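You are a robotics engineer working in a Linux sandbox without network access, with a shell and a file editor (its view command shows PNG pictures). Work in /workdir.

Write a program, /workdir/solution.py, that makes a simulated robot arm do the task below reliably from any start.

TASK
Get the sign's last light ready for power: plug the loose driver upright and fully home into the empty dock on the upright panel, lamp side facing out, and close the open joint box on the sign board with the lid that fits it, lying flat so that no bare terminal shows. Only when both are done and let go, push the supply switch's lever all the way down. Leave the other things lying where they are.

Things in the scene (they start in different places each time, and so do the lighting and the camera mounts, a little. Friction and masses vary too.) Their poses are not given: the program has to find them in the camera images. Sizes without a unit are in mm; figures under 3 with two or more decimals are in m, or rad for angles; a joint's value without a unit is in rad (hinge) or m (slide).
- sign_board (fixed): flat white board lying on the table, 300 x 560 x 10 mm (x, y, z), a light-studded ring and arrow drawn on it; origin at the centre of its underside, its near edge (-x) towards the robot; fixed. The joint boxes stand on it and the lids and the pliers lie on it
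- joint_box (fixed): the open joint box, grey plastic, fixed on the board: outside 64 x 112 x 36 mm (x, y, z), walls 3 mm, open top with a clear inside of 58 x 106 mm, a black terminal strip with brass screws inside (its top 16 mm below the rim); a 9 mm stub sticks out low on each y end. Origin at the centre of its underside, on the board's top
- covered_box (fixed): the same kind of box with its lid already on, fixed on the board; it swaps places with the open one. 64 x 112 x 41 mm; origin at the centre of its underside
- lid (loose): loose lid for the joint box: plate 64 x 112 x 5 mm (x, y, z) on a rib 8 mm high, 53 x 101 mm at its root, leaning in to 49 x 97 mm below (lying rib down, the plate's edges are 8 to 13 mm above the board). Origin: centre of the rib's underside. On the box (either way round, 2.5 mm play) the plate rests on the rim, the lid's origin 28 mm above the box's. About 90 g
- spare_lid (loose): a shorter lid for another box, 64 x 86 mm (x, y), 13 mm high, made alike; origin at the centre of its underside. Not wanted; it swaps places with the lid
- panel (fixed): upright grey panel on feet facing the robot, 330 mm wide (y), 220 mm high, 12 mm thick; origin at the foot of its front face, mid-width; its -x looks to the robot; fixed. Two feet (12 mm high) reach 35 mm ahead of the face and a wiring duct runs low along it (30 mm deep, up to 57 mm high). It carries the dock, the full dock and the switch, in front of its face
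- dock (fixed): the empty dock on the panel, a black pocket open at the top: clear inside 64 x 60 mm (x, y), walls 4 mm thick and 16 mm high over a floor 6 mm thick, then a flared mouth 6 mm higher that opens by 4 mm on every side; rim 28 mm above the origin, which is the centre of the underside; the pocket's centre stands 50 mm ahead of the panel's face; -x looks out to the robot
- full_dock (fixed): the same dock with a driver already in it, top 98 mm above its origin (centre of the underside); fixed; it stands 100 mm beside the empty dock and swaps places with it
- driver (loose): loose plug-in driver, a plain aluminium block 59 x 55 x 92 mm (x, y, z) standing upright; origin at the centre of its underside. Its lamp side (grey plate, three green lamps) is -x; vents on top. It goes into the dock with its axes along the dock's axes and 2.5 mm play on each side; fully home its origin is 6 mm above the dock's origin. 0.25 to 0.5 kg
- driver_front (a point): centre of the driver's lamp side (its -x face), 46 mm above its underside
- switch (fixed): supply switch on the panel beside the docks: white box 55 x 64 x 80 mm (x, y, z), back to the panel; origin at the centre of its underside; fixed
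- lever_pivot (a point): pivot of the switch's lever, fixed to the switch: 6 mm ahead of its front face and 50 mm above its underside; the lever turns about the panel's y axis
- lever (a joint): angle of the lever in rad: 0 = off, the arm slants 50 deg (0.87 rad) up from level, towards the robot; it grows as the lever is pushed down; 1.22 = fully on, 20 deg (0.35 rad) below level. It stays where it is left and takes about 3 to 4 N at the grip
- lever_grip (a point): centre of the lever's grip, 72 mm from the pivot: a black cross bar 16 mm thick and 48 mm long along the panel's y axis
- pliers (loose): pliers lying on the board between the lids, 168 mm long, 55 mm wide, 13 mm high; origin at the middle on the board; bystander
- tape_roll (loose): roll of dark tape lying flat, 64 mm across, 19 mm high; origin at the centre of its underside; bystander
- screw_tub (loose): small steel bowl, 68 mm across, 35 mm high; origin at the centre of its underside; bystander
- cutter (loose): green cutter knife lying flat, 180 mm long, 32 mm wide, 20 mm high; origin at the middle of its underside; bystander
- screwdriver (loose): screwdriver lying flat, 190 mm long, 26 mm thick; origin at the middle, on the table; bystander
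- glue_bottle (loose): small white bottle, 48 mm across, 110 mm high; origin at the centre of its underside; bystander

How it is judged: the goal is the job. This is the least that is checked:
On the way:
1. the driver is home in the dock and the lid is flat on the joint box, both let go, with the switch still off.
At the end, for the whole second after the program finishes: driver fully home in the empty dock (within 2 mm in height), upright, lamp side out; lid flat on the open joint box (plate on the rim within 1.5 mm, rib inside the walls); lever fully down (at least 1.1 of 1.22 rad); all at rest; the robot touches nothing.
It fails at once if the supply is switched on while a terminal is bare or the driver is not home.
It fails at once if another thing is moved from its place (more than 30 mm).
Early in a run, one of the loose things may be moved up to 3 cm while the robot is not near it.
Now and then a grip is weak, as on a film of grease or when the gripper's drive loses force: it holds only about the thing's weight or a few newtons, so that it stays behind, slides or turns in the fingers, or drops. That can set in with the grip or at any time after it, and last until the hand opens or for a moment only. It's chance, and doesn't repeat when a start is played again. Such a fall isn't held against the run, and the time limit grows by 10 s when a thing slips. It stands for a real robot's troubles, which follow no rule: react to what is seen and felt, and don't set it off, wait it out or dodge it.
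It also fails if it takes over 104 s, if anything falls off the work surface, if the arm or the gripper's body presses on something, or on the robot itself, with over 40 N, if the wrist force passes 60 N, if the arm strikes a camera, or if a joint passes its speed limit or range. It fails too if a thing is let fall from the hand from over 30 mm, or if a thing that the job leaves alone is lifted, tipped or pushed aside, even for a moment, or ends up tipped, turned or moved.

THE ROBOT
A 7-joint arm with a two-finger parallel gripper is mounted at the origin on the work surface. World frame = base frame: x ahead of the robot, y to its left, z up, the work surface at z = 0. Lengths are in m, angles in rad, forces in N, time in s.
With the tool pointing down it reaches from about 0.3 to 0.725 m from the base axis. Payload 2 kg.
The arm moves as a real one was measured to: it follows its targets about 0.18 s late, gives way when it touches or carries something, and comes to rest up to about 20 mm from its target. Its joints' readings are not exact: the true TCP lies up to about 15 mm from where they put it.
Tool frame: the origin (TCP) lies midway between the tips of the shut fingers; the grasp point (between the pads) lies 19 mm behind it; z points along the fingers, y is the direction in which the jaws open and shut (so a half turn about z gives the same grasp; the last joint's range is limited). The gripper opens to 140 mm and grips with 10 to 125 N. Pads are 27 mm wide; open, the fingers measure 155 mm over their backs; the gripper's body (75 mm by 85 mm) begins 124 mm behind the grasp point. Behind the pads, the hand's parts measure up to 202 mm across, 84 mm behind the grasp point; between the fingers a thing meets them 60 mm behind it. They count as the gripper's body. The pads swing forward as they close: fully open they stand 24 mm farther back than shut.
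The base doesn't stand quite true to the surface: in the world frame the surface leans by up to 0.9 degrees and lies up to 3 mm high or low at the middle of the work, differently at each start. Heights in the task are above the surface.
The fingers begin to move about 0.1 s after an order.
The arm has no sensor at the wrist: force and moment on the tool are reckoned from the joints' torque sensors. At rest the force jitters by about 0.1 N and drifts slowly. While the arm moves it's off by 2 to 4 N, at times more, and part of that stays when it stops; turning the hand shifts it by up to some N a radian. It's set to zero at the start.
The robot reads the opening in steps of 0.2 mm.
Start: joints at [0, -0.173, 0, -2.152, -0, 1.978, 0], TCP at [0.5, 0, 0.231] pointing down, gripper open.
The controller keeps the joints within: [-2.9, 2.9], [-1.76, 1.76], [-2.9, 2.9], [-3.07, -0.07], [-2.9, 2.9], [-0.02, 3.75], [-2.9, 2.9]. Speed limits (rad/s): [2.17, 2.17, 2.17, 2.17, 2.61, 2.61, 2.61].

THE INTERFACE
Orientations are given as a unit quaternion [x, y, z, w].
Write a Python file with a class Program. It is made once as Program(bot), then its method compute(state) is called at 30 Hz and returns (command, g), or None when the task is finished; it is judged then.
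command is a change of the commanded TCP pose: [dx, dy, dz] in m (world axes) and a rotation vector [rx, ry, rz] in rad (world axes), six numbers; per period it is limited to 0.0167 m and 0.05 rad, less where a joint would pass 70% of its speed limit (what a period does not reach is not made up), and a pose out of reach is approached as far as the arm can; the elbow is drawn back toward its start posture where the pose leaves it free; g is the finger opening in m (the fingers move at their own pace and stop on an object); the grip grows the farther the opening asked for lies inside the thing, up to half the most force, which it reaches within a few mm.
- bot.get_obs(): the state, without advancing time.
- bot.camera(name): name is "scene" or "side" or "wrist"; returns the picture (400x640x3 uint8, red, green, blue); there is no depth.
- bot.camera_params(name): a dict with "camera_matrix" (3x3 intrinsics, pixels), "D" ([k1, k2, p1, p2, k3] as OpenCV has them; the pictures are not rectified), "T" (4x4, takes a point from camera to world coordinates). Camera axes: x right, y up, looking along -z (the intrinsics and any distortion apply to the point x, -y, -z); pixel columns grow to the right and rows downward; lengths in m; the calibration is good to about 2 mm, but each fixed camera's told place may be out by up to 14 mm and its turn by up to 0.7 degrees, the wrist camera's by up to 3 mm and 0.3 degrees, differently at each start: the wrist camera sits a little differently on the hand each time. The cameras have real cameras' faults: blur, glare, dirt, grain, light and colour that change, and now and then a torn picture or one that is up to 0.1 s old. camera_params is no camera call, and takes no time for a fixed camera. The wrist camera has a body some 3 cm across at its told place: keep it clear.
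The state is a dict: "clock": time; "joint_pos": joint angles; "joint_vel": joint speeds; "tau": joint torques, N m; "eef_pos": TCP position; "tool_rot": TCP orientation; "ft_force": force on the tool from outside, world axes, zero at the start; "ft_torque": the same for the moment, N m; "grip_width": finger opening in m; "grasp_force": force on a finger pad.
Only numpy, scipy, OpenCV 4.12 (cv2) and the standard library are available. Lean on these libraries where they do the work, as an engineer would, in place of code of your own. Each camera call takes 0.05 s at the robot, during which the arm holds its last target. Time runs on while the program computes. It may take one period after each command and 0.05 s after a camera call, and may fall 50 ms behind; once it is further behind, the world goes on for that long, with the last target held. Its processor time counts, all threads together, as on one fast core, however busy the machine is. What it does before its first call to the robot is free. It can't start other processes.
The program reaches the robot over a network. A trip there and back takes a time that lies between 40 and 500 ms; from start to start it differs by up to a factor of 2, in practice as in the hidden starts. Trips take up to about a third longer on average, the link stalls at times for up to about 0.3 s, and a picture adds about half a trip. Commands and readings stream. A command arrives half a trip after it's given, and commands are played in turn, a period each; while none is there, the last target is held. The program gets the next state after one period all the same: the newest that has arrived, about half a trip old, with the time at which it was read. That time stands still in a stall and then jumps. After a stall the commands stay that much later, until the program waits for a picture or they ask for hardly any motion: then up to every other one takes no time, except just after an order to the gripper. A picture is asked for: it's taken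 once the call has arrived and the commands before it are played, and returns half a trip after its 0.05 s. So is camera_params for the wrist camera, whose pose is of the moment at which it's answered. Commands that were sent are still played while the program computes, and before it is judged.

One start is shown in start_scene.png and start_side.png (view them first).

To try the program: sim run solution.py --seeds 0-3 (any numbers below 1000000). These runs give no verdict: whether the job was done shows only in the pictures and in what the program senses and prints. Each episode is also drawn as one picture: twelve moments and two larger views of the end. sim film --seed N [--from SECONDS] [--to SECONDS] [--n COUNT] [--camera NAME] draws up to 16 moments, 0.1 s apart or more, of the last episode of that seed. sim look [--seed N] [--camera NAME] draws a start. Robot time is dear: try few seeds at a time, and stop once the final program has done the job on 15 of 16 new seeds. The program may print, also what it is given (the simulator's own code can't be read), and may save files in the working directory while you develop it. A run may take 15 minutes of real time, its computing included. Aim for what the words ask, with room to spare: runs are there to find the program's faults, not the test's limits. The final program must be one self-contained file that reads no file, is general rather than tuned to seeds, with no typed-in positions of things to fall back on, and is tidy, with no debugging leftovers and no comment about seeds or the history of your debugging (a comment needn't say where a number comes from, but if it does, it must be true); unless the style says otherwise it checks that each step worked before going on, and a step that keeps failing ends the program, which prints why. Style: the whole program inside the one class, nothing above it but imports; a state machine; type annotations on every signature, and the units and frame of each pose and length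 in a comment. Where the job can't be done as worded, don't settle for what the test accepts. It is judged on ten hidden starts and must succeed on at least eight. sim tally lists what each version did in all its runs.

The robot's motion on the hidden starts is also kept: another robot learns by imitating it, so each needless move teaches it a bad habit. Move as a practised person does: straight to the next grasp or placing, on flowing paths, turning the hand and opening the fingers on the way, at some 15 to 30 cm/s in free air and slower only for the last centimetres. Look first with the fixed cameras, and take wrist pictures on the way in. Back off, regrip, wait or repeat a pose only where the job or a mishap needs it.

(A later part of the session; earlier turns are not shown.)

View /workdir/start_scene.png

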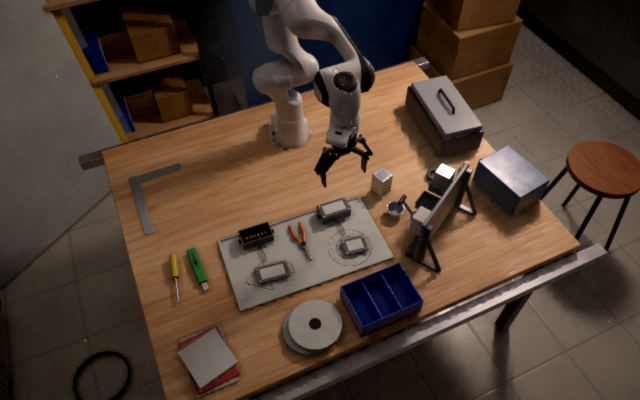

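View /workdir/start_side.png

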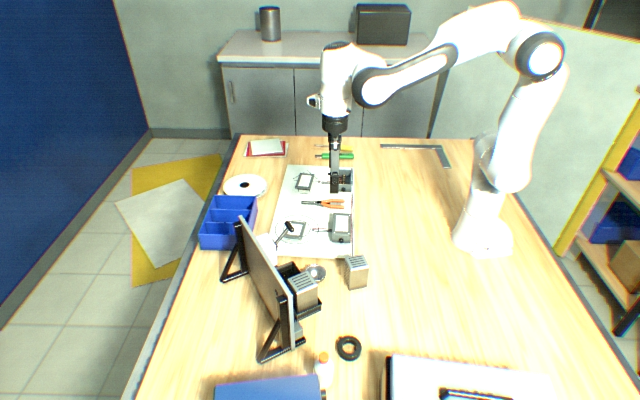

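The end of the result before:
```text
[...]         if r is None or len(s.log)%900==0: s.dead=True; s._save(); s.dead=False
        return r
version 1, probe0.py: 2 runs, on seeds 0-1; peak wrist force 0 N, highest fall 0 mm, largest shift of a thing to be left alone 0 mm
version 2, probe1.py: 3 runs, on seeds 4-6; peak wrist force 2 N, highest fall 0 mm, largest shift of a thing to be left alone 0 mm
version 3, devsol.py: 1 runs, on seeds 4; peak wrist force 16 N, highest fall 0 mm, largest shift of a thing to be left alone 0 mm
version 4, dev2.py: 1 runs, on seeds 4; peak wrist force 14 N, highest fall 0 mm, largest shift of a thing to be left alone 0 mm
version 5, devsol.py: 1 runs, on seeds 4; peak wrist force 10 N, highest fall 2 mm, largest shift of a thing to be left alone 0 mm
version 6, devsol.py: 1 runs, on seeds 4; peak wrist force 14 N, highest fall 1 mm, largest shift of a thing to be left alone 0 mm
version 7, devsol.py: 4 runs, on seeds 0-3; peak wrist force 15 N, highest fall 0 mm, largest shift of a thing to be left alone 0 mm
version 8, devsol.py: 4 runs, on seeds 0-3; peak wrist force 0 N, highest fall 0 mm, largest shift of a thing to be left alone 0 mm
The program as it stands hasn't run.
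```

```bash
cd /workdir && sed -n 288,500p solution.py
```

```bash
cd /workdir && sed -n 500,710p solution.py
```

```bash
cd /workdir && sim run devsol.py --seeds 0-3
```

```text
        if job.pose is None:
            job.pose = self.scan_for(job, [self.fixed_view("scene"), self.fixed_view("side")])
        if job.pose is None:
            print(f"The {job.name} is nowhere to be seen lying the right way up.")
            return "failed"
        if self.seated(job.pose):
            return "check"
        in_panel = np.linalg.inv(self.panel) @ job.pose
        if in_panel[0, 3] > -0.13 and abs(in_panel[1, 3]) < 0.2 and in_panel[2, 3] < self.DOCK_Z:
            print(f"The {job.name} lies under the docks, out of the hand's reach.")
            return "failed"
        return "sight"

    def switch(self) -> Steps:
        """Push the lever down along its arc with the tips of the shut fingers."""
        self.jaws = 0.0

        def on_bar(angle: float, height: float = 0.0) -> np.ndarray:
            return self.lever @ self.pose(x=-self.LEVER_ARM * np.cos(angle),
                                          z=self.LEVER_ARM * np.sin(angle) + self.BAR_RADIUS + height)

        legs = [(on_bar(self.LEVER_OFF, 0.025), self.NEAR)]
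        legs += [(on_bar(angle), 0.08) for angle in np.linspace(self.LEVER_OFF, self.LEVER_ON, 8)]
        legs.append((on_bar(self.LEVER_ON, -0.016), self.SLOW))
        yield from self.travel(legs, touch=on_bar(self.LEVER_OFF, 0.005)[2, 3])
        yield from self.hold(self.lag + 2, learn=False)
        short = self.hand()[2, 3] - on_bar(self.LEVER_ON)[2, 3]
        down = abs(short) < 0.01 and self.state["ft_force"][2] - self.free[2] > 3.0
        if short <= -0.01:  # the stop lies lower still
            self.lever = self.pose(z=-0.006) @ self.lever
        yield from self.travel([(on_bar(self.LEVER_ON, 0.04) if down else legs[0][0], self.NEAR)], guarded=False)
        yield from self.hold(6)
        return "done" if down else self.retry("the lever was not felt to reach its stop", "switch")

    # -------------------------------------------------------------- measurements

    def find_layout(self, scene: View, side: View) -> str | None:
        """Set the rough poses of all that matters; returns the name of what is not found."""
        self.board, score = self.search(scene, self.board_model(), self.pose(x=0.5), 0.36, np.radians(np.arange(-12, 13, 6)), 0.012)
        if score < 0.45:
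            return "board"
        self.rough = {"lid": self.scan_for(self.lid, [scene]), "driver": self.scan_for(self.driver, [scene, side]),
                      "box": self.scan_board(scene, self.box_model(close=False), np.zeros(1)), "panel": self.scan_panel(scene, side)}
        for name, pose in self.rough.items():
            if pose is None:
                return name
        self.panel = self.rough["panel"]
        self.lid.pose, self.lid.seat = self.rough["lid"], self.rough["box"] @ self.pose(z=0.028)
        self.driver.seat = self.panel @ self.dock(self.side)
        return None

    def scan_for(self, job: Job, views: Sequence[View]) -> np.ndarray | None:
        """The rough pose of the lid on the board or the driver on the table; the first view is the scene camera's."""
        if job is self.lid:
            return self.scan_board(views[0], self.lid_model(margin=10), np.radians(np.arange(-90, 90, 15)))
        model = self.driver_model()
        poses = self.scan(views, model, self.arc(0.5, 4), 0.18, np.radians([-30, 0, 30]), 0.007, lambda pose: self.on_table(pose, 0.73))
        pose, score = self.climb(views[0], model, poses[0], 0.003) if poses else (None, 0.0)
        return pose if score > 0.45 else None

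    def scan_board(self, scene: View, model: Model, turns: np.ndarray) -> np.ndarray | None:
        """The rough pose of a thing on the board."""
        halves = [self.board @ self.pose(y=y, z=self.BOARD_TOP) for y in (-0.13, 0.13)]
        poses = self.scan([scene], model, halves, 0.13, turns, 0.004, self.on_board)
        pose, score = self.climb(scene, model, poses[0], 0.003) if poses else (None, 0.0)
        return pose if score > 0.58 else None

    def scan_panel(self, scene: View, side: View) -> np.ndarray | None:
        """The rough pose of the panel; also settles which dock is empty."""
        options, turns = [], np.radians(np.arange(-15, 16, 3))
        for sign in (1, -1):
            model = self.panel_model(sign)
            for pose in self.scan([scene], model, self.arc(0.7, 11), 0.08, turns[1::2], 0.008, lambda pose: self.on_table(pose, 0.8)):
                radial = self.pose(*pose[:3, 3], np.arctan2(pose[1, 3], pose[0, 3]))
                pose, score = self.climb(scene, model, self.search(scene, model, radial, 0.06, turns, 0.006)[0], 0.004)
                score += self.search(side, model, pose, 0.04, np.radians([-2, 0, 2]), 0.005)[1]
                options.append((score, sign, pose))
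                if score > 1.05:
                    break
        score, self.side, pose = max(options, key=lambda option: option[0], default=(0.0, 1, None))
        return pose if score > 0.9 else None

    def arc(self, radius: float, count: int) -> list[np.ndarray]:
        """Poses on an arc in front of the robot, with their x axes pointing away from the base."""
        return [self.pose(yaw=bearing) @ self.pose(x=radius) for bearing in np.radians(np.linspace(-48, 48, count))]

    def on_board(self, pose: np.ndarray) -> bool:
        return bool(np.all(np.abs((np.linalg.inv(self.board) @ pose)[:2, 3]) < (0.15, 0.28)))

    def on_table(self, pose: np.ndarray, radius: float) -> bool:
        """Whether a pose is off the board and within a radius of the base."""
        return bool(np.hypot(*pose[:2, 3]) < radius) and not self.on_board(pose)

    def correct_seat(self, exact: np.ndarray, rough: np.ndarray) -> None:
        """Take the scene camera's error at the loose thing out of the rough pose of its seat."""
        job, error = self.job, (exact - rough)[:3, 3]
        place = job.seat[:3, 3] + error
        if job is self.lid:  # the box leans with the board; half the shift only, for the lid may have been moved
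            job.seat = exact @ self.pose(yaw=self.yaw_of(job.seat) - self.yaw_of(exact))
            place -= error * (0.5, 0.5, 0)
        job.seat[:3, 3] = place
        if job is self.driver:
            self.panel = job.seat @ np.linalg.inv(self.dock(self.side))

    def dock(self, side: int) -> np.ndarray:
        """A driver at home in the left (1) or right (-1) dock, in the panel's frame."""
        return self.pose(self.DOCK_X, self.DOCKS_Y + side * self.DOCK_SPACING / 2, self.DOCK_Z + 0.006)

    def align_camera(self, view: View) -> None:
        """Correct the wrist camera's place on the hand, also in this view, by where it sees the fingertips."""
        hand = self.hand()
        bare = replace(view, clear=np.ones_like(view.clear))
        seen, share = self.fit(bare, self.finger_model(self.state["grip_width"]), hand, 0.003, (14, 8, 4, 2.5, 2))
        offset = (np.linalg.inv(hand) @ seen)[:3, 3]
        if share > 0.3 and np.abs(offset).max() < 0.006:
            self.wrist["T"][:3, 3] -= offset
            view.pose, self.aligned = hand @ self.wrist["T"], True

    def locate(self, view: View, job: Job, guesses: Sequence[np.ndarray], reach: float,
               turns: np.ndarray, strictness: float = 0.0) -> np.ndarray | None:
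        """The pose of a lid or driver: the best fit found within `reach` and the turns of the guesses."""
        best, best_share = None, job.share + strictness
        for guess in guesses:
            for start in ([guess] if reach < 0.02 else []) + [self.search(view, job.model, guess, reach, turns, job.cell)[0]]:
                pose, share = self.fit(view, job.model, start, job.tilt)
                if job is self.driver and (slots := self.miscounted_slots(view, pose)):
                    pose, share = self.fit(view, job.model, pose @ self.pose(y=slots * self.VENT_PITCH), job.tilt)
                if share > best_share:
                    best, best_share = pose, share
                if best_share > job.share + 0.2:
                    return best
        return best

    def find_again(self, view: View) -> np.ndarray | None:
        """The pose of a stray thing: askew on its seat, or lying below the hand."""
        job, hand = self.job, self.hand()
        if self.gap(hand, job.seat) < 0.08:
            perch = job.seat @ self.pose(z=job.depth / 2)
            leans = [self.shifted(perch, np.append(np.zeros(3), perch[:3, :3] @ lean))
                     for lean in ((0, 0.14, 0), (0, -0.14, 0), (0.08, 0, 0), (-0.08, 0, 0))]
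            pose = self.locate(view, job, [job.seat, perch @ self.pose(z=job.depth / 2), *leans], 0.04,
                               np.radians(np.arange(-20, 21, 5)), 0.11)
            if pose is not None:
                return pose
        ground = self.pose(*hand[:2, 3], job.ground, self.yaw_of(hand))
        pose = self.locate(view, job, [ground], 0.11, np.radians(np.arange(-90, 90, 6)), 0.11)
        if pose is None or pose[2, 3] > job.ground + 0.018:  # higher up it is the other box or the other driver
            return None
        return self.facing(pose, np.arctan2(pose[1, 3], pose[0, 3]) if job is self.driver else 0.0)

    def miscounted_slots(self, view: View, pose: np.ndarray) -> int:
        """By how many slots a fitted driver is off along its y, for one slot looks like the next."""
        grey = np.where(view.clear > 0.5, view.rgb.mean(axis=2, dtype=np.float32) + 10, np.float32(np.nan))
        spots = np.array([(-16, 0, 92), (-16, -4.6, 92), (-16, 4.6, 92), (-23.5, 0, 92)]) / 1000  # in, beside and before a slot
        points = spots + np.outer(np.arange(-4, 5), (0, self.VENT_PITCH, 0))[:, None]
        shades = self.sample(grey, self.project(view, self.place(pose, points))) + 1e-3
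        evidence = np.nan_to_num(np.clip(shades[:, 1:].min(axis=1) / shades[:, 0] - 1.08, -0.08, 0.15))
        windows = np.convolve(evidence, np.ones(5), "valid")
        return int(windows.argmax()) - 2 if windows.max() > windows[2] + 0.05 else 0

    def lamp_green(self, view: View, pose: np.ndarray) -> float:
        """How much greener than the rest of that face the driver's -x face is where its lamps belong."""
        y, z = np.meshgrid(np.arange(-20, 21), np.arange(40, 90))
        face = self.place(pose, np.dstack([np.full(y.shape, -30.5), y, z]) / 1000)
        red, green, blue = np.moveaxis(np.log(self.sample(view.rgb, self.project(view, face)) + 15.0), 2, 0)
        greenness = cv2.blur(green - (red + blue) / 2, (5, 5))
        return float(greenness.max() - np.median(greenness))

    def measure_held(self, view: View) -> bool:
        """Update how the thing sits in the hand; it may have slid along the pads or turned between them."""
        job, hand = self.job, self.hand()
        pads = self.pose(z=self.setback(job.width))
        moves = [(0, 0), (0.012, 0), (0, 0.2), (0, -0.2), (0.024, 0), (0, 0.4), (0, -0.4)]
        guesses = [hand @ self.shifted(pads, np.array([0, 0, -slid, 0, turned, 0])) @ np.linalg.inv(pads) @ job.held
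                   for slid, turned in moves]
        pose = self.locate(view, job, guesses, 0.015, np.zeros(1))
        if pose is None or abs((np.linalg.inv(hand) @ pose)[1, 3]) > 0.005:
            return False
        job.held = np.linalg.inv(hand) @ pose
        return True

    def measure_box(self, view: View) -> np.ndarray | None:
        """The lid's seat on the open box."""
        guess = self.lid.seat @ self.pose(z=-0.028)
        pose, _ = self.search(view, self.box, guess, 0.05, np.radians([-6, -3, 0, 3, 6]), 0.0015)
        pose, share = self.fit(view, self.box, pose, 0.005, (4, 2.5, 2, 2))
        return pose @ self.pose(z=0.028) if share >= 0.45 else None

    def measure_dock(self, view: View) -> np.ndarray | None:
        """The driver's seat in the empty dock, from the vents of the driver in the full one."""
        guess = self.driver.seat @ self.pose(y=-self.side * self.DOCK_SPACING)
        pose = self.locate(view, self.driver, [guess], 0.04, np.radians(np.arange(-8, 9, 4)))
        if pose is None:
            return None
        self.panel = self.upright(pose) @ np.linalg.inv(self.dock(-self.side))
        return self.panel @ self.dock(self.side)

    def measure_lever(self, view: View) -> None:
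        """Place the lever's pivot on the panel, and correct it by the look of the grip bar."""
        arm = self.pose(x=-self.LEVER_ARM * np.cos(self.LEVER_OFF), z=self.LEVER_ARM * np.sin(self.LEVER_OFF))
        self.lever = self.panel @ self.pose(*self.PIVOT)
        pose, score = self.search(view, self.bar, self.lever @ arm, 0.02, np.zeros(1), 0.001)
        if score > 0.5:
            self.lever = pose @ np.linalg.inv(arm)

    def seated(self, pose: np.ndarray) -> bool:
        """Whether the thing, seen at this pose, lies in its seat."""
        top = self.pose(z=self.job.model.level)
        error = np.linalg.inv(self.job.seat @ top) @ pose @ top
        bounds = (0.0045, 0.0045, 0.006) if self.job is self.lid else (0.007, 0.007, 0.01)
        return bool(np.all(np.abs(error[:3, 3]) < bounds) and self.tilt_of(error) < 0.1)

    # ------------------------------------------------------------------ geometry
```

```text
    # ------------------------------------------------------------------ geometry

    @staticmethod
    def pose(x: float = 0.0, y: float = 0.0, z: float = 0.0, yaw: float = 0.0) -> np.ndarray:
        """An upright pose."""
        c, s = np.cos(yaw), np.sin(yaw)
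        return np.array([[c, -s, 0, x], [s, c, 0, y], [0, 0, 1, z], [0, 0, 0, 1.0]])

    @staticmethod
    def yaw_of(pose: np.ndarray) -> float:
        return float(np.arctan2(pose[1, 0] - pose[0, 1], pose[0, 0] + pose[1, 1]))

    @staticmethod
    def tilt_of(pose: np.ndarray) -> float:
        return float(np.arccos(np.clip(pose[2, 2], -1, 1)))

    @staticmethod
    def place(pose: np.ndarray, points: np.ndarray) -> np.ndarray:
        """Points given in the pose's frame, in its parent frame."""
        return points @ pose[:3, :3].T + pose[:3, 3]

    @staticmethod
    def shifted(pose: np.ndarray, twist: np.ndarray) -> np.ndarray:
        """The pose moved by a shift and a rotation vector, both in world axes."""
        out = pose.copy()
        out[:3, :3] = cv2.Rodrigues(np.asarray(twist[3:6], float))[0] @ pose[:3, :3]
        out[:3, 3] += twist[:3]
        return out

    @staticmethod
    def twist(start: np.ndarray, end: np.ndarray) -> np.ndarray:
        """The shift and rotation vector, in world axes, from one pose to another."""
        turn = Rotation.from_matrix(end[:3, :3] @ start[:3, :3].T).as_rotvec()
        return np.concatenate([end[:3, 3] - start[:3, 3], turn])

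    @staticmethod
    def gap(first: np.ndarray, second: np.ndarray) -> float:
        """Level distance between two poses."""
        return float(np.linalg.norm(first[:2, 3] - second[:2, 3]))

    def upright(self, pose: np.ndarray) -> np.ndarray:
        return self.pose(*pose[:3, 3], self.yaw_of(pose))

    def facing(self, pose: np.ndarray, yaw: float) -> np.ndarray:
        """The pose or its half turn, whichever is nearer to the given yaw."""
        return pose if np.cos(self.yaw_of(pose) - yaw) >= 0 else pose @ self.pose(yaw=np.pi)

    # -------------------------------------------------------------------- models

    @staticmethod
    def block(x: Sequence[float], y: Sequence[float], z: Sequence[float]) -> np.ndarray:
        """Corners (m) of a block or rectangle with the given extents (mm)."""
        return np.array(list(itertools.product(x, y, z)), float) / 1000

    @staticmethod
    def ring(count: int) -> np.ndarray:
        """Points round the level unit circle."""
        angles = np.linspace(0, 2 * np.pi, count, endpoint=False)
        return np.column_stack([np.cos(angles), np.sin(angles), np.zeros(count)])

    @staticmethod
    def edge(start: Sequence[float], end: Sequence[float], bright: Sequence[float]) -> np.ndarray:
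        """Edge samples (m) along a line between two points (mm)."""
        count = max(2, round(float(np.linalg.norm(np.subtract(end, start))) / 3))
        points = np.linspace(start, end, 2 * count + 1)[1::2] / 1000
        return np.hstack([points, np.tile(bright, (count, 1))])

    def outline(self, half_x: float, half_y: float, z: float, outward: float, y: float = 0.0) -> np.ndarray:
        """Edge samples of a level rectangle (mm); `outward` is 1 if it is darker than its surround."""
        sides = []
        for s in (-1, 1):
            sides.append(self.edge((s * half_x, y - 0.9 * half_y, z), (s * half_x, y + 0.9 * half_y, z), (s * outward, 0, 0)))
            sides.append(self.edge((-0.9 * half_x, y + s * half_y, z), (0.9 * half_x, y + s * half_y, z), (0, s * outward, 0)))
        return np.vstack(sides)

    def lid_model(self, margin: float) -> Model:
        """The grey lid with its white label, and a margin of white board round it (mm)."""
        patches = [
            (self.block((-32 - margin, 32 + margin), (-56 - margin, 56 + margin), (0, 13) if margin else (13,)), 1.0),
            (self.block((-32, 32), (-56, 56), (0, 13) if margin else (13,)), 0.2),
            (self.block((-22, 22), (-42, 42), (13,)), 1.0),
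        ]
        rim = self.outline(32, 56, 13, 1)
        rim = rim[rim[:, 3] >= 0]  # towards the wrist camera the plate's side shows and blurs its edge
        return self.Model(0.013, "brightness", patches, np.vstack([rim, self.outline(21.8, 42, 13, -1)]))

    def box_model(self, close: bool) -> Model:
        """The open joint box with its six brass screws, which only show well from `close` (mm)."""
        patches = [
            (self.block((-42, 42), (-66, 66), (0, 36)), 1.0),
            (self.block((-32, 32), (-56, 56), (0, 36)), 0.3),
            (self.block((-29, 29), (-53, 53), (36,)), 0.0),
        ]
        edges, ring = [self.outline(32, 56, 36, 1), self.outline(29, 53, 36, 1)], self.ring(12)
        for y in np.arange(-35, 36, 14):
            screw = (4 * ring + (0, y, 21.5)) / 1000
            patches += [(screw, 1.5)] if close else []
            edges.append(np.hstack([screw, -ring]))
        return self.Model(0.036, "brightness", patches, np.vstack(edges))

    def vent_model(self) -> Model:
        """The driver's top with its five vent slots, as the wrist camera sees it (mm)."""
        patches, edges = [(self.block((-26, 26), (-24, 24), (92,)), 0.0)], []
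        for y in np.arange(-2, 3) * 1000 * self.VENT_PITCH:
            patches.append((self.block((-19.6, 19.6), (y - 0.8, y + 0.8), (92,)), 1.0))
            slot = self.outline(20.15, 1.4, 92, 1, y)
            edges += [slot, slot[slot[:, 3] != 0]]  # the short ends count double
        return self.Model(0.092, "groove", patches, np.vstack(edges))

    def driver_model(self) -> Model:
        """The driver from afar: a grey top on sides that mirror the wooden table (mm)."""
        return self.Model(0.092, "warmth", [
            (self.block((-42, 42), (-40, 40), (40, 92)), 1.0),
            (self.block((-29.5, 29.5), (-27.5, 27.5), (92,)), 0.0),
        ])

    def panel_model(self, side: int) -> Model:
        """The panel from afar (mm); `side` is 1 if the empty dock is left of the full one, else -1."""
        z, empty, full = 1000 * self.DOCK_Z, 1000 * self.dock(side)[1, 3], 1000 * self.dock(-side)[1, 3]
        docks = [self.block((-89, -12), (y - 37, y + 37), (z, z + 28)) for y in (empty, full)]
        feet, struts, posts = [], [], []
        for y in ((-155, -143), (143, 155)):
            feet.append(self.block((-35, 90), y, (0, 12)))
            struts.append(np.vstack([self.block((89, 93), y, (10,)), self.block((22, 26), y, (136,))]))
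            posts.append(self.block((12, 26), y, (0, 195)))
        margin = self.block((-14, 14), (-14, 14), (0,))
        driver = ((-79.5, -20.5), (full - 27.5, full + 27.5))
        layers = [
            ([(part[:, None] + margin).reshape(-1, 3) for part in feet + struts + docks], 1.0),
            (feet + docks, 0.0),
            ([self.block((-55, 0), (-119, -55), (100, 180))], np.nan),
            ([self.block(*driver, (z + 28, z + 98))], 0.65),
            ([self.block(*driver, (z + 98,))], 1.3),
            ([self.block((0, 12), (-165, 165), (0, 220))], np.nan),
            (struts + posts, 0.0),
        ]
        return self.Model(0.11, "brightness", [(part, shade) for parts, shade in layers for part in parts])

    def board_model(self) -> Model:
        """The white board on the wooden table (mm)."""
        return self.Model(0.01, "warmth", [
            (self.block((-175, 175), (-305, 305), (10,)), 1.0),
            (self.block((-150, 150), (-280, 280), (10,)), 0.0),
        ])

    def bar_model(self) -> Model:
        """The lever's black grip bar from above (mm)."""
        return self.Model(0.0, "brightness", [
            (np.vstack([radius * self.ring(16) + (0, y, 0) for y in (-16, 16)]) / 1000, shade)
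            for radius, shade in ((13, 1.0), (8, 0.0))
        ])

    def finger_model(self, width: float) -> Model:
        """The dark fingertips at an opening, against a bright ground (mm, hand frame)."""
        half, tip = 500 * width, 1000 * self.setback(width)
        edges = []
        for s in (-1, 1):
            edges += 2 * [self.edge((-11, s * half, tip), (11, s * half, tip), (0, -s, 0))]
            edges += 3 * [self.edge((-13.5, s * (half + 1), tip), (-13.5, s * (half + 6.5), tip), (-1, 0, 0))]
            edges.append(self.edge((13.5, s * half, tip + 3), (13.5, s * half, tip + 35), (1, 0, 0)))
        return self.Model(tip / 1000, "brightness", [], np.vstack(edges))

    # -------------------------------------------------------------------- vision

    @staticmethod
    def project(view: View, points: np.ndarray) -> np.ndarray:
        """Pixels of world points (the cameras' distortion is radial)."""
        local = (points - view.pose[:3, 3]) @ view.pose[:3, :3]
        flat = local[..., :2] / np.maximum(local[..., 2:], 1e-3)
        r2 = np.sum(flat * flat, axis=-1, keepdims=True)
        k1, k2, _, _, k3 = view.distortion
        return flat * (1 + r2 * (k1 + r2 * (k2 + r2 * k3))) * np.diag(view.matrix)[:2] + view.matrix[:2, 2]

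    @staticmethod
    def sample(image: np.ndarray, pixels: np.ndarray) -> np.ndarray:
        """The image at a 2D array of pixel positions; zero outside it."""
        return cv2.remap(image, pixels.astype(np.float32), None, cv2.INTER_LINEAR)

    def match(self, view: View, model: Model, centre: np.ndarray, reach: float,
              yaws: np.ndarray, cell: float) -> tuple[np.ndarray, np.ndarray]:
        """Correlate an upright model with the picture on a square grid of places.

        The grid is level, has the spacing `cell` and extends by `reach` on each side
        of the world point `centre`. Returns the best score and its yaw for each
        place; rows run along the world's y and columns along its x.
        """
        eye, height = view.pose[:3, 3], centre[2] + model.level
        corners = np.vstack([patch[0] for patch in model.patches])
        splits = np.cumsum([len(patch[0]) for patch in model.patches])[:-1]
        shapes = []
        for yaw in yaws:
            rays = self.place(self.pose(*centre, yaw), corners) - eye
            shapes.append((eye[:2] + rays[:, :2] * (height - eye[2]) / rays[:, 2:] - centre[:2]) / cell)
        low = np.floor(np.min(shapes, axis=(0, 1))).astype(int)
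        high = np.ceil(np.max(shapes, axis=(0, 1))).astype(int)
        span = round(reach / cell)
        x, y = np.meshgrid(*(centre[i] + cell * np.arange(low[i] - span, high[i] + span + 1) for i in (0, 1)))
        pixels = self.project(view, np.dstack([x, y, np.full_like(x, height)]))
        colour = np.sqrt(self.sample(view.rgb, pixels).astype(np.float32) + 4)
        cue = colour[..., 0] - colour[..., 2] if model.cue == "warmth" else colour.mean(axis=2)
        if model.cue == "groove":
            depth = cv2.morphologyEx(cue, cv2.MORPH_BLACKHAT, np.ones((5, 5), np.uint8))
            cue = 4 * depth / (depth + 1)
        templates = np.full((len(yaws), *(high - low + 1)[::-1]), np.nan, np.float32)
        for template, shape in zip(templates, shapes):
            for part, (_, value) in zip(np.split(np.round(16 * (shape - low)).astype(np.int32), splits), model.patches):
                cv2.fillConvexPoly(template, cv2.convexHull(part), value, shift=4)
        scores = self.correlate(cue - cue.mean(), self.sample(view.clear, pixels), templates)
        return scores.max(axis=0), yaws[scores.argmax(axis=0)]

    @staticmethod
```

```text
seed 0: ran (37.13 s, 0.42 s of it while the program computed)
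  peaks (forces smoothed over 0.04 s; joint_speed as a share of its limit): {'wrist_N': 7.91, 'joint_speed': 0.53}
  printed:
    LOG data/r_220471582.pkl
    lag 11 lid (567.0 -325.0 10.0 y9.0 t0.0) box (420.0 -318.0 38.0 y-2.0 t0.0) drv (394.6 245.6 0.0 y42.0 t0.0) dock (549.7 401.3 101.0 y29.2 t0.0) 1
      3.2 sight:lid fit n62 (570.8 -325.3 66.9 y8.9 t0.2) sh 0.44 inhand (1.2 -0.9 1.9 y0.2 t0.1) 
      3.2 sight:lid fit n148 (594.0 -341.5 13.7 y9.6 t1.0) sh 0.70 inhand (21.6 -20.1 -51.5 y0.9 t1.0) 
       close Fz max 3.6 w 110.4 err [ 1.9 -0.5  1.3]
      7.2 carry:lid fit n148 (499.0 -328.6 76.6 y-2.1 t3.6) sh 0.70 inhand (-2.7 -0.2 2.9 y-0.2 t2.7) 
      7.2 carry:lid fit n276 (449.1 -336.8 17.8 y-3.2 t0.6) sh 0.51 inhand (-51.3 -10.2 -56.7 y-1.3 t1.2) 
       seat end err mm [ 0.4  2.4 -1.9] F [-1.3  1.2  9.2]
       entry err [144.1   0.8 -36.1] [-0.8  3.2 12.9]
     10.7 check:lid fit n148 (450.1 -337.5 40.3 y-3.1 t0.9) sh 0.64 inhand (-0.8 -1.9 -64.2 y-0.2 t1.1) 
     10.7 check:lid fit n148 (450.1 -337.5 40.3 y-3.1 t0.9) sh 0.64 inhand (-0.8 -1.9 -64.2 y-0.2 t1.1) 
     14.2 sight:driver fit n160 (432.8 206.4 8.1 y35.3 t0.3) sh 1.00 inhand (18.4 -6.4 -124.8 y-2.7 t0.3) lamp 0.08
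       close Fz max 1.3 w 54.1 err [-0.3  0.5 -1.4]
     18.2 carry:driver fit n160 (573.7 374.3 175.8 y29.4 t0.5) sh 1.00 inhand (0.5 0.1 -48.4 y0.3 t0.4) lamp 0.19
     18.2 carry:driver fit n160 (625.6 289.4 109.7 y28.9 t0.3) sh 1.00 inhand (4.6 -99.7 -114.0 y-0.2 t0.4) lamp 0.16
       seat end err mm [ 0.8  0.6 -1.2] F [-5.7  0.6  1.4]
       entry err [-184.2  -66.7  -31.8] [-0.3 -0.7  5.4]
     22.2 check:driver fit n160 (578.3 379.7 102.4 y29.1 t0.0) sh 0.60 inhand (16.3 104.6 -145.8 y0.6 t0.2) lamp 0.12
     22.2 check:driver fit n160 (578.3 379.7 102.4 y29.1 t0.0) sh 0.50 inhand (16.3 104.6 -145.8 y0.6 t0.2) lamp 0.13
     22.7 check:driver fit n160 (577.3 376.9 109.7 y28.9 t0.0) sh 0.00 inhand (14.1 101.9 -138.5 y0.4 t0.2) lamp 0.09
     22.7 check:driver fit n160 (577.3 373.3 109.7 y25.9 t0.0) sh 0.00 inhand (12.4 98.8 -138.5 y-2.6 t0.2) lamp 0.11
    22.7 s: the driver does not lie in its seat (1 of 4)
     24.5 recover:driver fit n160 (578.9 375.7 107.2 y28.5 t0.1) sh 1.00 inhand (1.0 -3.0 -158.2 y-0.3 t0.2) lamp 0.09
     26.5 check:driver fit n160 (577.3 376.9 109.7 y28.9 t0.0) sh 0.00 inhand (11.8 101.9 -141.4 y0.4 t0.2) lamp 0.08
     26.5 check:driver fit n160 (585.7 368.5 109.7 y28.9 t0.0) sh 0.00 inhand (15.1 90.6 -141.4 y0.4 t0.2) lamp 0.08
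     26.5 check:driver fit n160 (576.9 384.6 109.7 y28.9 t0.0) sh 0.00 inhand (15.0 108.9 -141.4 y0.4 t0.2) lamp 0.08
     27.2 check:driver fit n160 (577.3 376.9 109.7 y28.9 t0.0) sh 0.00 inhand (11.8 101.9 -141.4 y0.4 t0.2) lamp 0.08
     27.2 check:driver fit n160 (579.7 374.5 109.7 y25.9 t0.0) sh 0.00 inhand (12.7 98.7 -141.4 y-2.6 t0.2) lamp 0.07
     27.2 check:driver fit n160 (575.7 382.8 109.7 y25.9 t0.0) sh 0.00 inhand (13.2 107.8 -141.4 y-2.6 t0.2) lamp 0.08
    27.2 s: the driver does not lie in its seat (2 of 4)
     29.0 recover:driver fit n160 (579.1 375.7 106.5 y28.5 t0.0) sh 1.00 inhand (1.5 -3.1 -159.1 y-0.3 t0.2) lamp 0.09
     30.9 check:driver fit n160 (577.3 376.9 109.7 y28.9 t0.0) sh 0.00 inhand (11.0 102.9 -141.3 y0.7 t0.2) lamp 0.08
     30.9 check:driver fit n160 (585.7 368.5 109.7 y28.9 t0.0) sh 0.00 inhand (14.4 91.6 -141.3 y0.7 t0.2) lamp 0.08
     30.9 check:driver fit n160 (576.9 384.6 109.7 y28.9 t0.0) sh 0.00 inhand (14.2 109.9 -141.2 y0.7 t0.2) lamp 0.08
     31.4 check:driver fit n160 (577.3 376.9 109.7 y28.9 t0.0) sh 0.00 inhand (11.1 102.7 -141.2 y0.7 t0.2) lamp 0.08
     31.4 check:driver fit n160 (585.7 368.5 109.7 y28.9 t0.0) sh 0.00 inhand (14.5 91.4 -141.2 y0.7 t0.2) lamp 0.08
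     31.4 check:driver fit n160 (579.1 394.1 86.2 y29.1 t0.0) sh 0.20 inhand (20.8 117.2 -164.7 y0.9 t0.2) lamp 0.11
    31.4 s: the driver does not lie in its seat (3 of 4)
     33.3 recover:driver fit n160 (578.9 375.7 107.0 y28.5 t0.1) sh 1.00 inhand (1.2 -3.1 -158.4 y-0.3 t0.2) lamp 0.09
     35.3 check:driver fit n160 (577.3 376.9 109.7 y28.9 t0.0) sh 0.00 inhand (11.8 101.9 -141.4 y0.4 t0.2) lamp 0.08
     35.3 check:driver fit n160 (579.7 374.5 109.7 y28.9 t0.0) sh 0.00 inhand (12.8 98.6 -141.4 y0.4 t0.2) lamp 0.07
     35.3 check:driver fit n160 (575.3 382.5 109.7 y28.9 t0.0) sh 0.00 inhand (12.7 107.8 -141.4 y0.4 t0.2) lamp 0.08
     35.8 check:driver fit n160 (577.3 376.9 109.7 y28.9 t0.0) sh 0.00 inhand (11.8 101.9 -141.4 y0.4 t0.2) lamp 0.08
     35.8 check:driver fit n160 (585.7 368.5 109.7 y28.9 t0.0) sh 0.00 inhand (15.2 90.5 -141.4 y0.4 t0.2) lamp 0.08
     35.8 check:driver fit n160 (576.9 384.6 109.7 y28.9 t0.0) sh 0.00 inhand (15.1 108.8 -141.4 y0.4 t0.2) lamp 0.08
    35.8 s: the driver does not lie in its seat (4 of 4)
    Gave up.
seed 1: ran (27.87 s, 0.45 s of it while the program computed)
  peaks (forces smoothed over 0.04 s; joint_speed as a share of its limit): {'wrist_N': 13.08, 'joint_speed': 0.52}
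  printed:
    LOG data/r_220470499.pkl
    lag 10 lid (604.0 -30.0 10.0 y-9.0 t0.0) box (468.0 -330.0 38.0 y2.0 t0.0) drv (432.6 213.6 0.0 y20.0 t0.0) dock (589.4 375.2 101.0 y26.2 t0.0) 1
      2.4 sight:lid fit n62 (607.9 -34.0 64.1 y-8.4 t0.4) sh 0.56 inhand (0.8 -3.6 0.1 y0.1 t0.1) 
      2.4 sight:lid fit n148 (604.4 -35.2 12.3 y-10.6 t1.8) sh 0.45 inhand (-2.7 -5.0 -51.7 y-2.0 t2.0) 
       close Fz max 1.9 w 109.5 err [1.9 0.3 2.5]
      7.1 carry:lid fit n148 (535.4 -331.2 70.5 y1.0 t2.6) sh 0.74 inhand (-2.2 -0.1 1.5 y-0.3 t1.4) 
      7.1 carry:lid fit n276 (461.3 -337.2 18.3 y2.1 t0.6) sh 0.48 inhand (-74.4 -4.1 -53.2 y0.8 t1.9) 
       seat end err mm [ 0.4  3.2 -0.6] F [-1.8  4.9  4.8]
       entry err [132.9 200.4  -1.7] [-1.3  1.3 -9.9]
     10.6 check:lid fit n148 (461.0 -336.0 42.6 y2.6 t2.8) sh 0.62 inhand (0.2 -3.8 -63.0 y0.2 t3.2) 
     10.6 check:lid fit n148 (458.1 -337.2 50.6 y2.8 t7.2) sh 0.59 inhand (-2.6 -4.9 -54.9 y0.3 t7.5) 
     14.0 sight:driver fit n160 (454.5 204.7 4.9 y20.0 t0.2) sh 1.00 inhand (22.6 8.3 -128.9 y-0.0 t0.3) lamp 0.29
       close Fz max 11.9 w 53.6 err [ 0.5  0.4 -0.9]
     17.9 carry:driver fit n160 (574.7 372.0 172.6 y26.0 t0.3) sh 1.00 inhand (-0.6 -0.1 -47.9 y0.1 t0.3) lamp 0.32
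     17.9 carry:driver fit n160 (634.5 285.3 102.7 y24.9 t0.1) sh 1.00 inhand (15.3 -104.6 -117.2 y-1.0 t0.4) lamp 0.24
       seat end err mm [ 1.   0.6 -0.1] F [-1.3  0.7  2.2]
       entry err [-172.1  -76.1  -21.1] [-0.5 -0.6 -3.1]
     22.2 check:driver fit n160 (594.5 377.4 96.9 y24.7 t0.0) sh 1.00 inhand (12.3 102.2 -146.3 y0.0 t0.1) lamp 0.19
       lever in panel (-66.0 -87.7 144.0 y-0.0 t0.0)
       switch end err mm [-75.5  -0.2 -21.6] F [-4.7 -0.4 19.9]
    Done: the box is closed, the driver is home and the supply is on.
seed 2: ran (28.27 s, 0.62 s of it while the program computed)
  peaks (forces smoothed over 0.04 s; joint_speed as a share of its limit): {'wrist_N': 12.47, 'joint_speed': 0.54}
  printed:
    LOG data/r_220470488.pkl
    lag 10 lid (596.0 -331.0 10.0 y15.0 t0.0) box (436.0 -317.0 38.0 y-2.0 t0.0) drv (428.6 259.6 0.0 y16.0 t0.0) dock (579.7 397.9 101.0 y24.6 t0.0) 1
      3.1 sight:lid fit n62 (602.5 -332.7 63.9 y14.5 t0.8) sh 0.65 inhand (1.6 -0.9 -0.8 y-0.1 t0.0) 
      3.1 sight:lid fit n148 (602.3 -356.5 11.3 y13.0 t1.4) sh 0.70 inhand (-5.0 -23.3 -53.5 y-1.6 t1.7) 
       close Fz max 12.5 w 108.6 err [ 1.4 -0.1  2.6]
      7.1 carry:lid fit n148 (508.4 -329.8 74.5 y-1.3 t3.9) sh 0.78 inhand (-0.8 0.4 3.5 y0.6 t5.0) 
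      7.1 carry:lid fit n276 (438.5 -339.0 13.1 y-3.0 t0.7) sh 0.73 inhand (-69.1 -10.6 -59.4 y-1.1 t1.3) 
       seat end err mm [-0.5  0.4  3.4] F [-3.7  1.  10.1]
       entry err [167.5  -5.3 -17.5] [ 2.9 -2.9 16.8]
     10.7 check:lid fit n148 (438.8 -338.5 37.4 y-3.7 t1.5) sh 0.67 inhand (2.1 -0.8 -61.9 y-0.1 t1.3) 
     14.2 sight:driver fit n160 (456.8 251.8 7.8 y13.0 t0.4) sh 1.00 inhand (25.5 -0.1 -125.6 y-3.0 t0.3) lamp 0.08
       close Fz max 5.6 w 54.1 err [ 0.2  0.4 -1.9]
     18.1 carry:driver fit n160 (581.1 372.4 177.7 y23.9 t0.5) sh 1.00 inhand (-0.5 -0.5 -47.7 y-0.3 t0.5) lamp 0.12
     18.1 carry:driver fit n160 (635.4 281.5 105.7 y23.7 t0.1) sh 0.83 inhand (11.7 -106.0 -119.2 y-0.5 t0.3) lamp 0.10
       seat end err mm [0.3 0.8 2.9] F [-1.6 -0.7  3. ]
       entry err [-169.   -53.4  -46.9] [ -0.6  -0.9 -10.7]
     22.5 check:driver fit n160 (596.1 374.7 102.2 y25.3 t0.1) sh 1.00 inhand (13.8 103.3 -142.3 y1.5 t0.5) lamp 0.03
       lever in panel (-63.9 -85.3 144.0 y-0.0 t0.0)
       switch end err mm [-72.9  -0.5 -18. ] F [-7.1 -2.2 17.4]
    Done: the box is closed, the driver is home and the supply is on.
seed 3: ran (34.08 s, 0.91 s of it while the program computed)
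  peaks (forces smoothed over 0.04 s; joint_speed as a share of its limit): {'wrist_N': 12.16, 'joint_speed': 0.52}
  printed:
    LOG data/r_220470797.pkl
    lag 11 lid (604.0 -39.0 10.0 y-2.0 t0.0) box (456.0 -351.0 38.0 y2.0 t0.0) drv (436.6 266.6 0.0 y30.0 t0.0) dock (586.7 366.7 101.0 y25.3 t0.0) 1
      2.5 sight:lid fit n62 (607.1 -41.1 65.0 y-1.9 t0.6) sh 0.50 inhand (-0.6 -1.6 1.3 y0.2 t0.2) 
      2.5 sight:lid fit n148 (606.9 -35.0 11.6 y-7.6 t1.3) sh 0.70 inhand (-1.3 4.9 -52.0 y-5.5 t0.8) 
       close Fz max 10.9 w 107.8 err [0.1 1.2 2.1]
    5.7 s: the lid has slipped out of the hand (1 of 4)
      7.2 recover:lid fit n148 (607.3 -46.1 10.8 y-7.0 t0.5) sh 0.70 inhand (0.6 -12.8 -76.4 y-1.0 t0.3) 
      8.4 sight:lid fit n148 (607.7 -44.8 11.4 y-6.8 t0.9) sh 0.70 inhand (0.7 3.1 -53.1 y0.4 t0.7) 
       close Fz max 8.3 w 107.8 err [ 0.3 -0.9  1. ]
     12.6 carry:lid fit n148 (524.7 -346.2 75.5 y1.8 t0.5) sh 0.86 inhand (-0.7 0.2 3.8 y-0.0 t0.8) 
     12.6 carry:lid fit n276 (450.5 -350.1 11.5 y0.0 t1.9) sh 0.77 inhand (-75.8 -0.2 -59.2 y-1.8 t0.8) 
       seat end err mm [ 0.7  1.6 -0.7] F [-5.5  5.1  9.9]
       entry err [0.2 2.  9.5] [0.2 0.1 0.2]
     16.2 check:lid fit n148 (449.4 -349.7 35.5 y0.1 t1.1) sh 0.62 inhand (-3.8 -2.0 -64.8 y-0.5 t2.1) 
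     16.2 check:lid fit n148 (449.4 -349.7 35.5 y0.1 t1.1) sh 0.62 inhand (-3.8 -2.0 -64.8 y-0.5 t2.1) 
     19.9 sight:driver fit n160 (454.6 272.0 2.0 y30.0 t0.4) sh 1.00 inhand (23.8 4.9 -131.9 y-8.0 t0.4) lamp 0.13
       close Fz max 2.3 w 54.1 err [-0.   0.4 -1.3]
     24.0 carry:driver fit n160 (571.3 374.2 173.2 y25.5 t0.6) sh 1.00 inhand (-0.3 -0.1 -47.2 y0.1 t0.5) lamp 0.19
     24.0 carry:driver fit n160 (625.8 284.0 106.2 y23.4 t0.3) sh 0.83 inhand (10.1 -105.4 -113.6 y-2.0 t0.5) lamp 0.17
       seat end err mm [ 0.9  0.4 -1.6] F [-1.4 -1.2 -0.1]
       entry err [-155.3  -41.8  -52.4] [-0.5 -0.6  6. ]
     28.3 check:driver fit n160 (587.9 376.9 97.2 y24.0 t0.1) sh 1.00 inhand (12.7 102.4 -148.9 y0.8 t0.4) lamp 0.14
       lever in panel (-65.2 -85.8 144.0 y-0.0 t0.0)
       switch end err mm [-73.1  -0.5 -22. ] F [-7.2 -4.1 17.5]
    Done: the box is closed, the driver is home and the supply is on.
seed 0 drawn, picture: /workdir/pics/film_21_0.png
seed 1 drawn, picture: /workdir/pics/film_21_1.png
seed 2 drawn, picture: /workdir/pics/film_21_2.png
seed 3 drawn, picture: /workdir/pics/film_21_3.png
4 run
```

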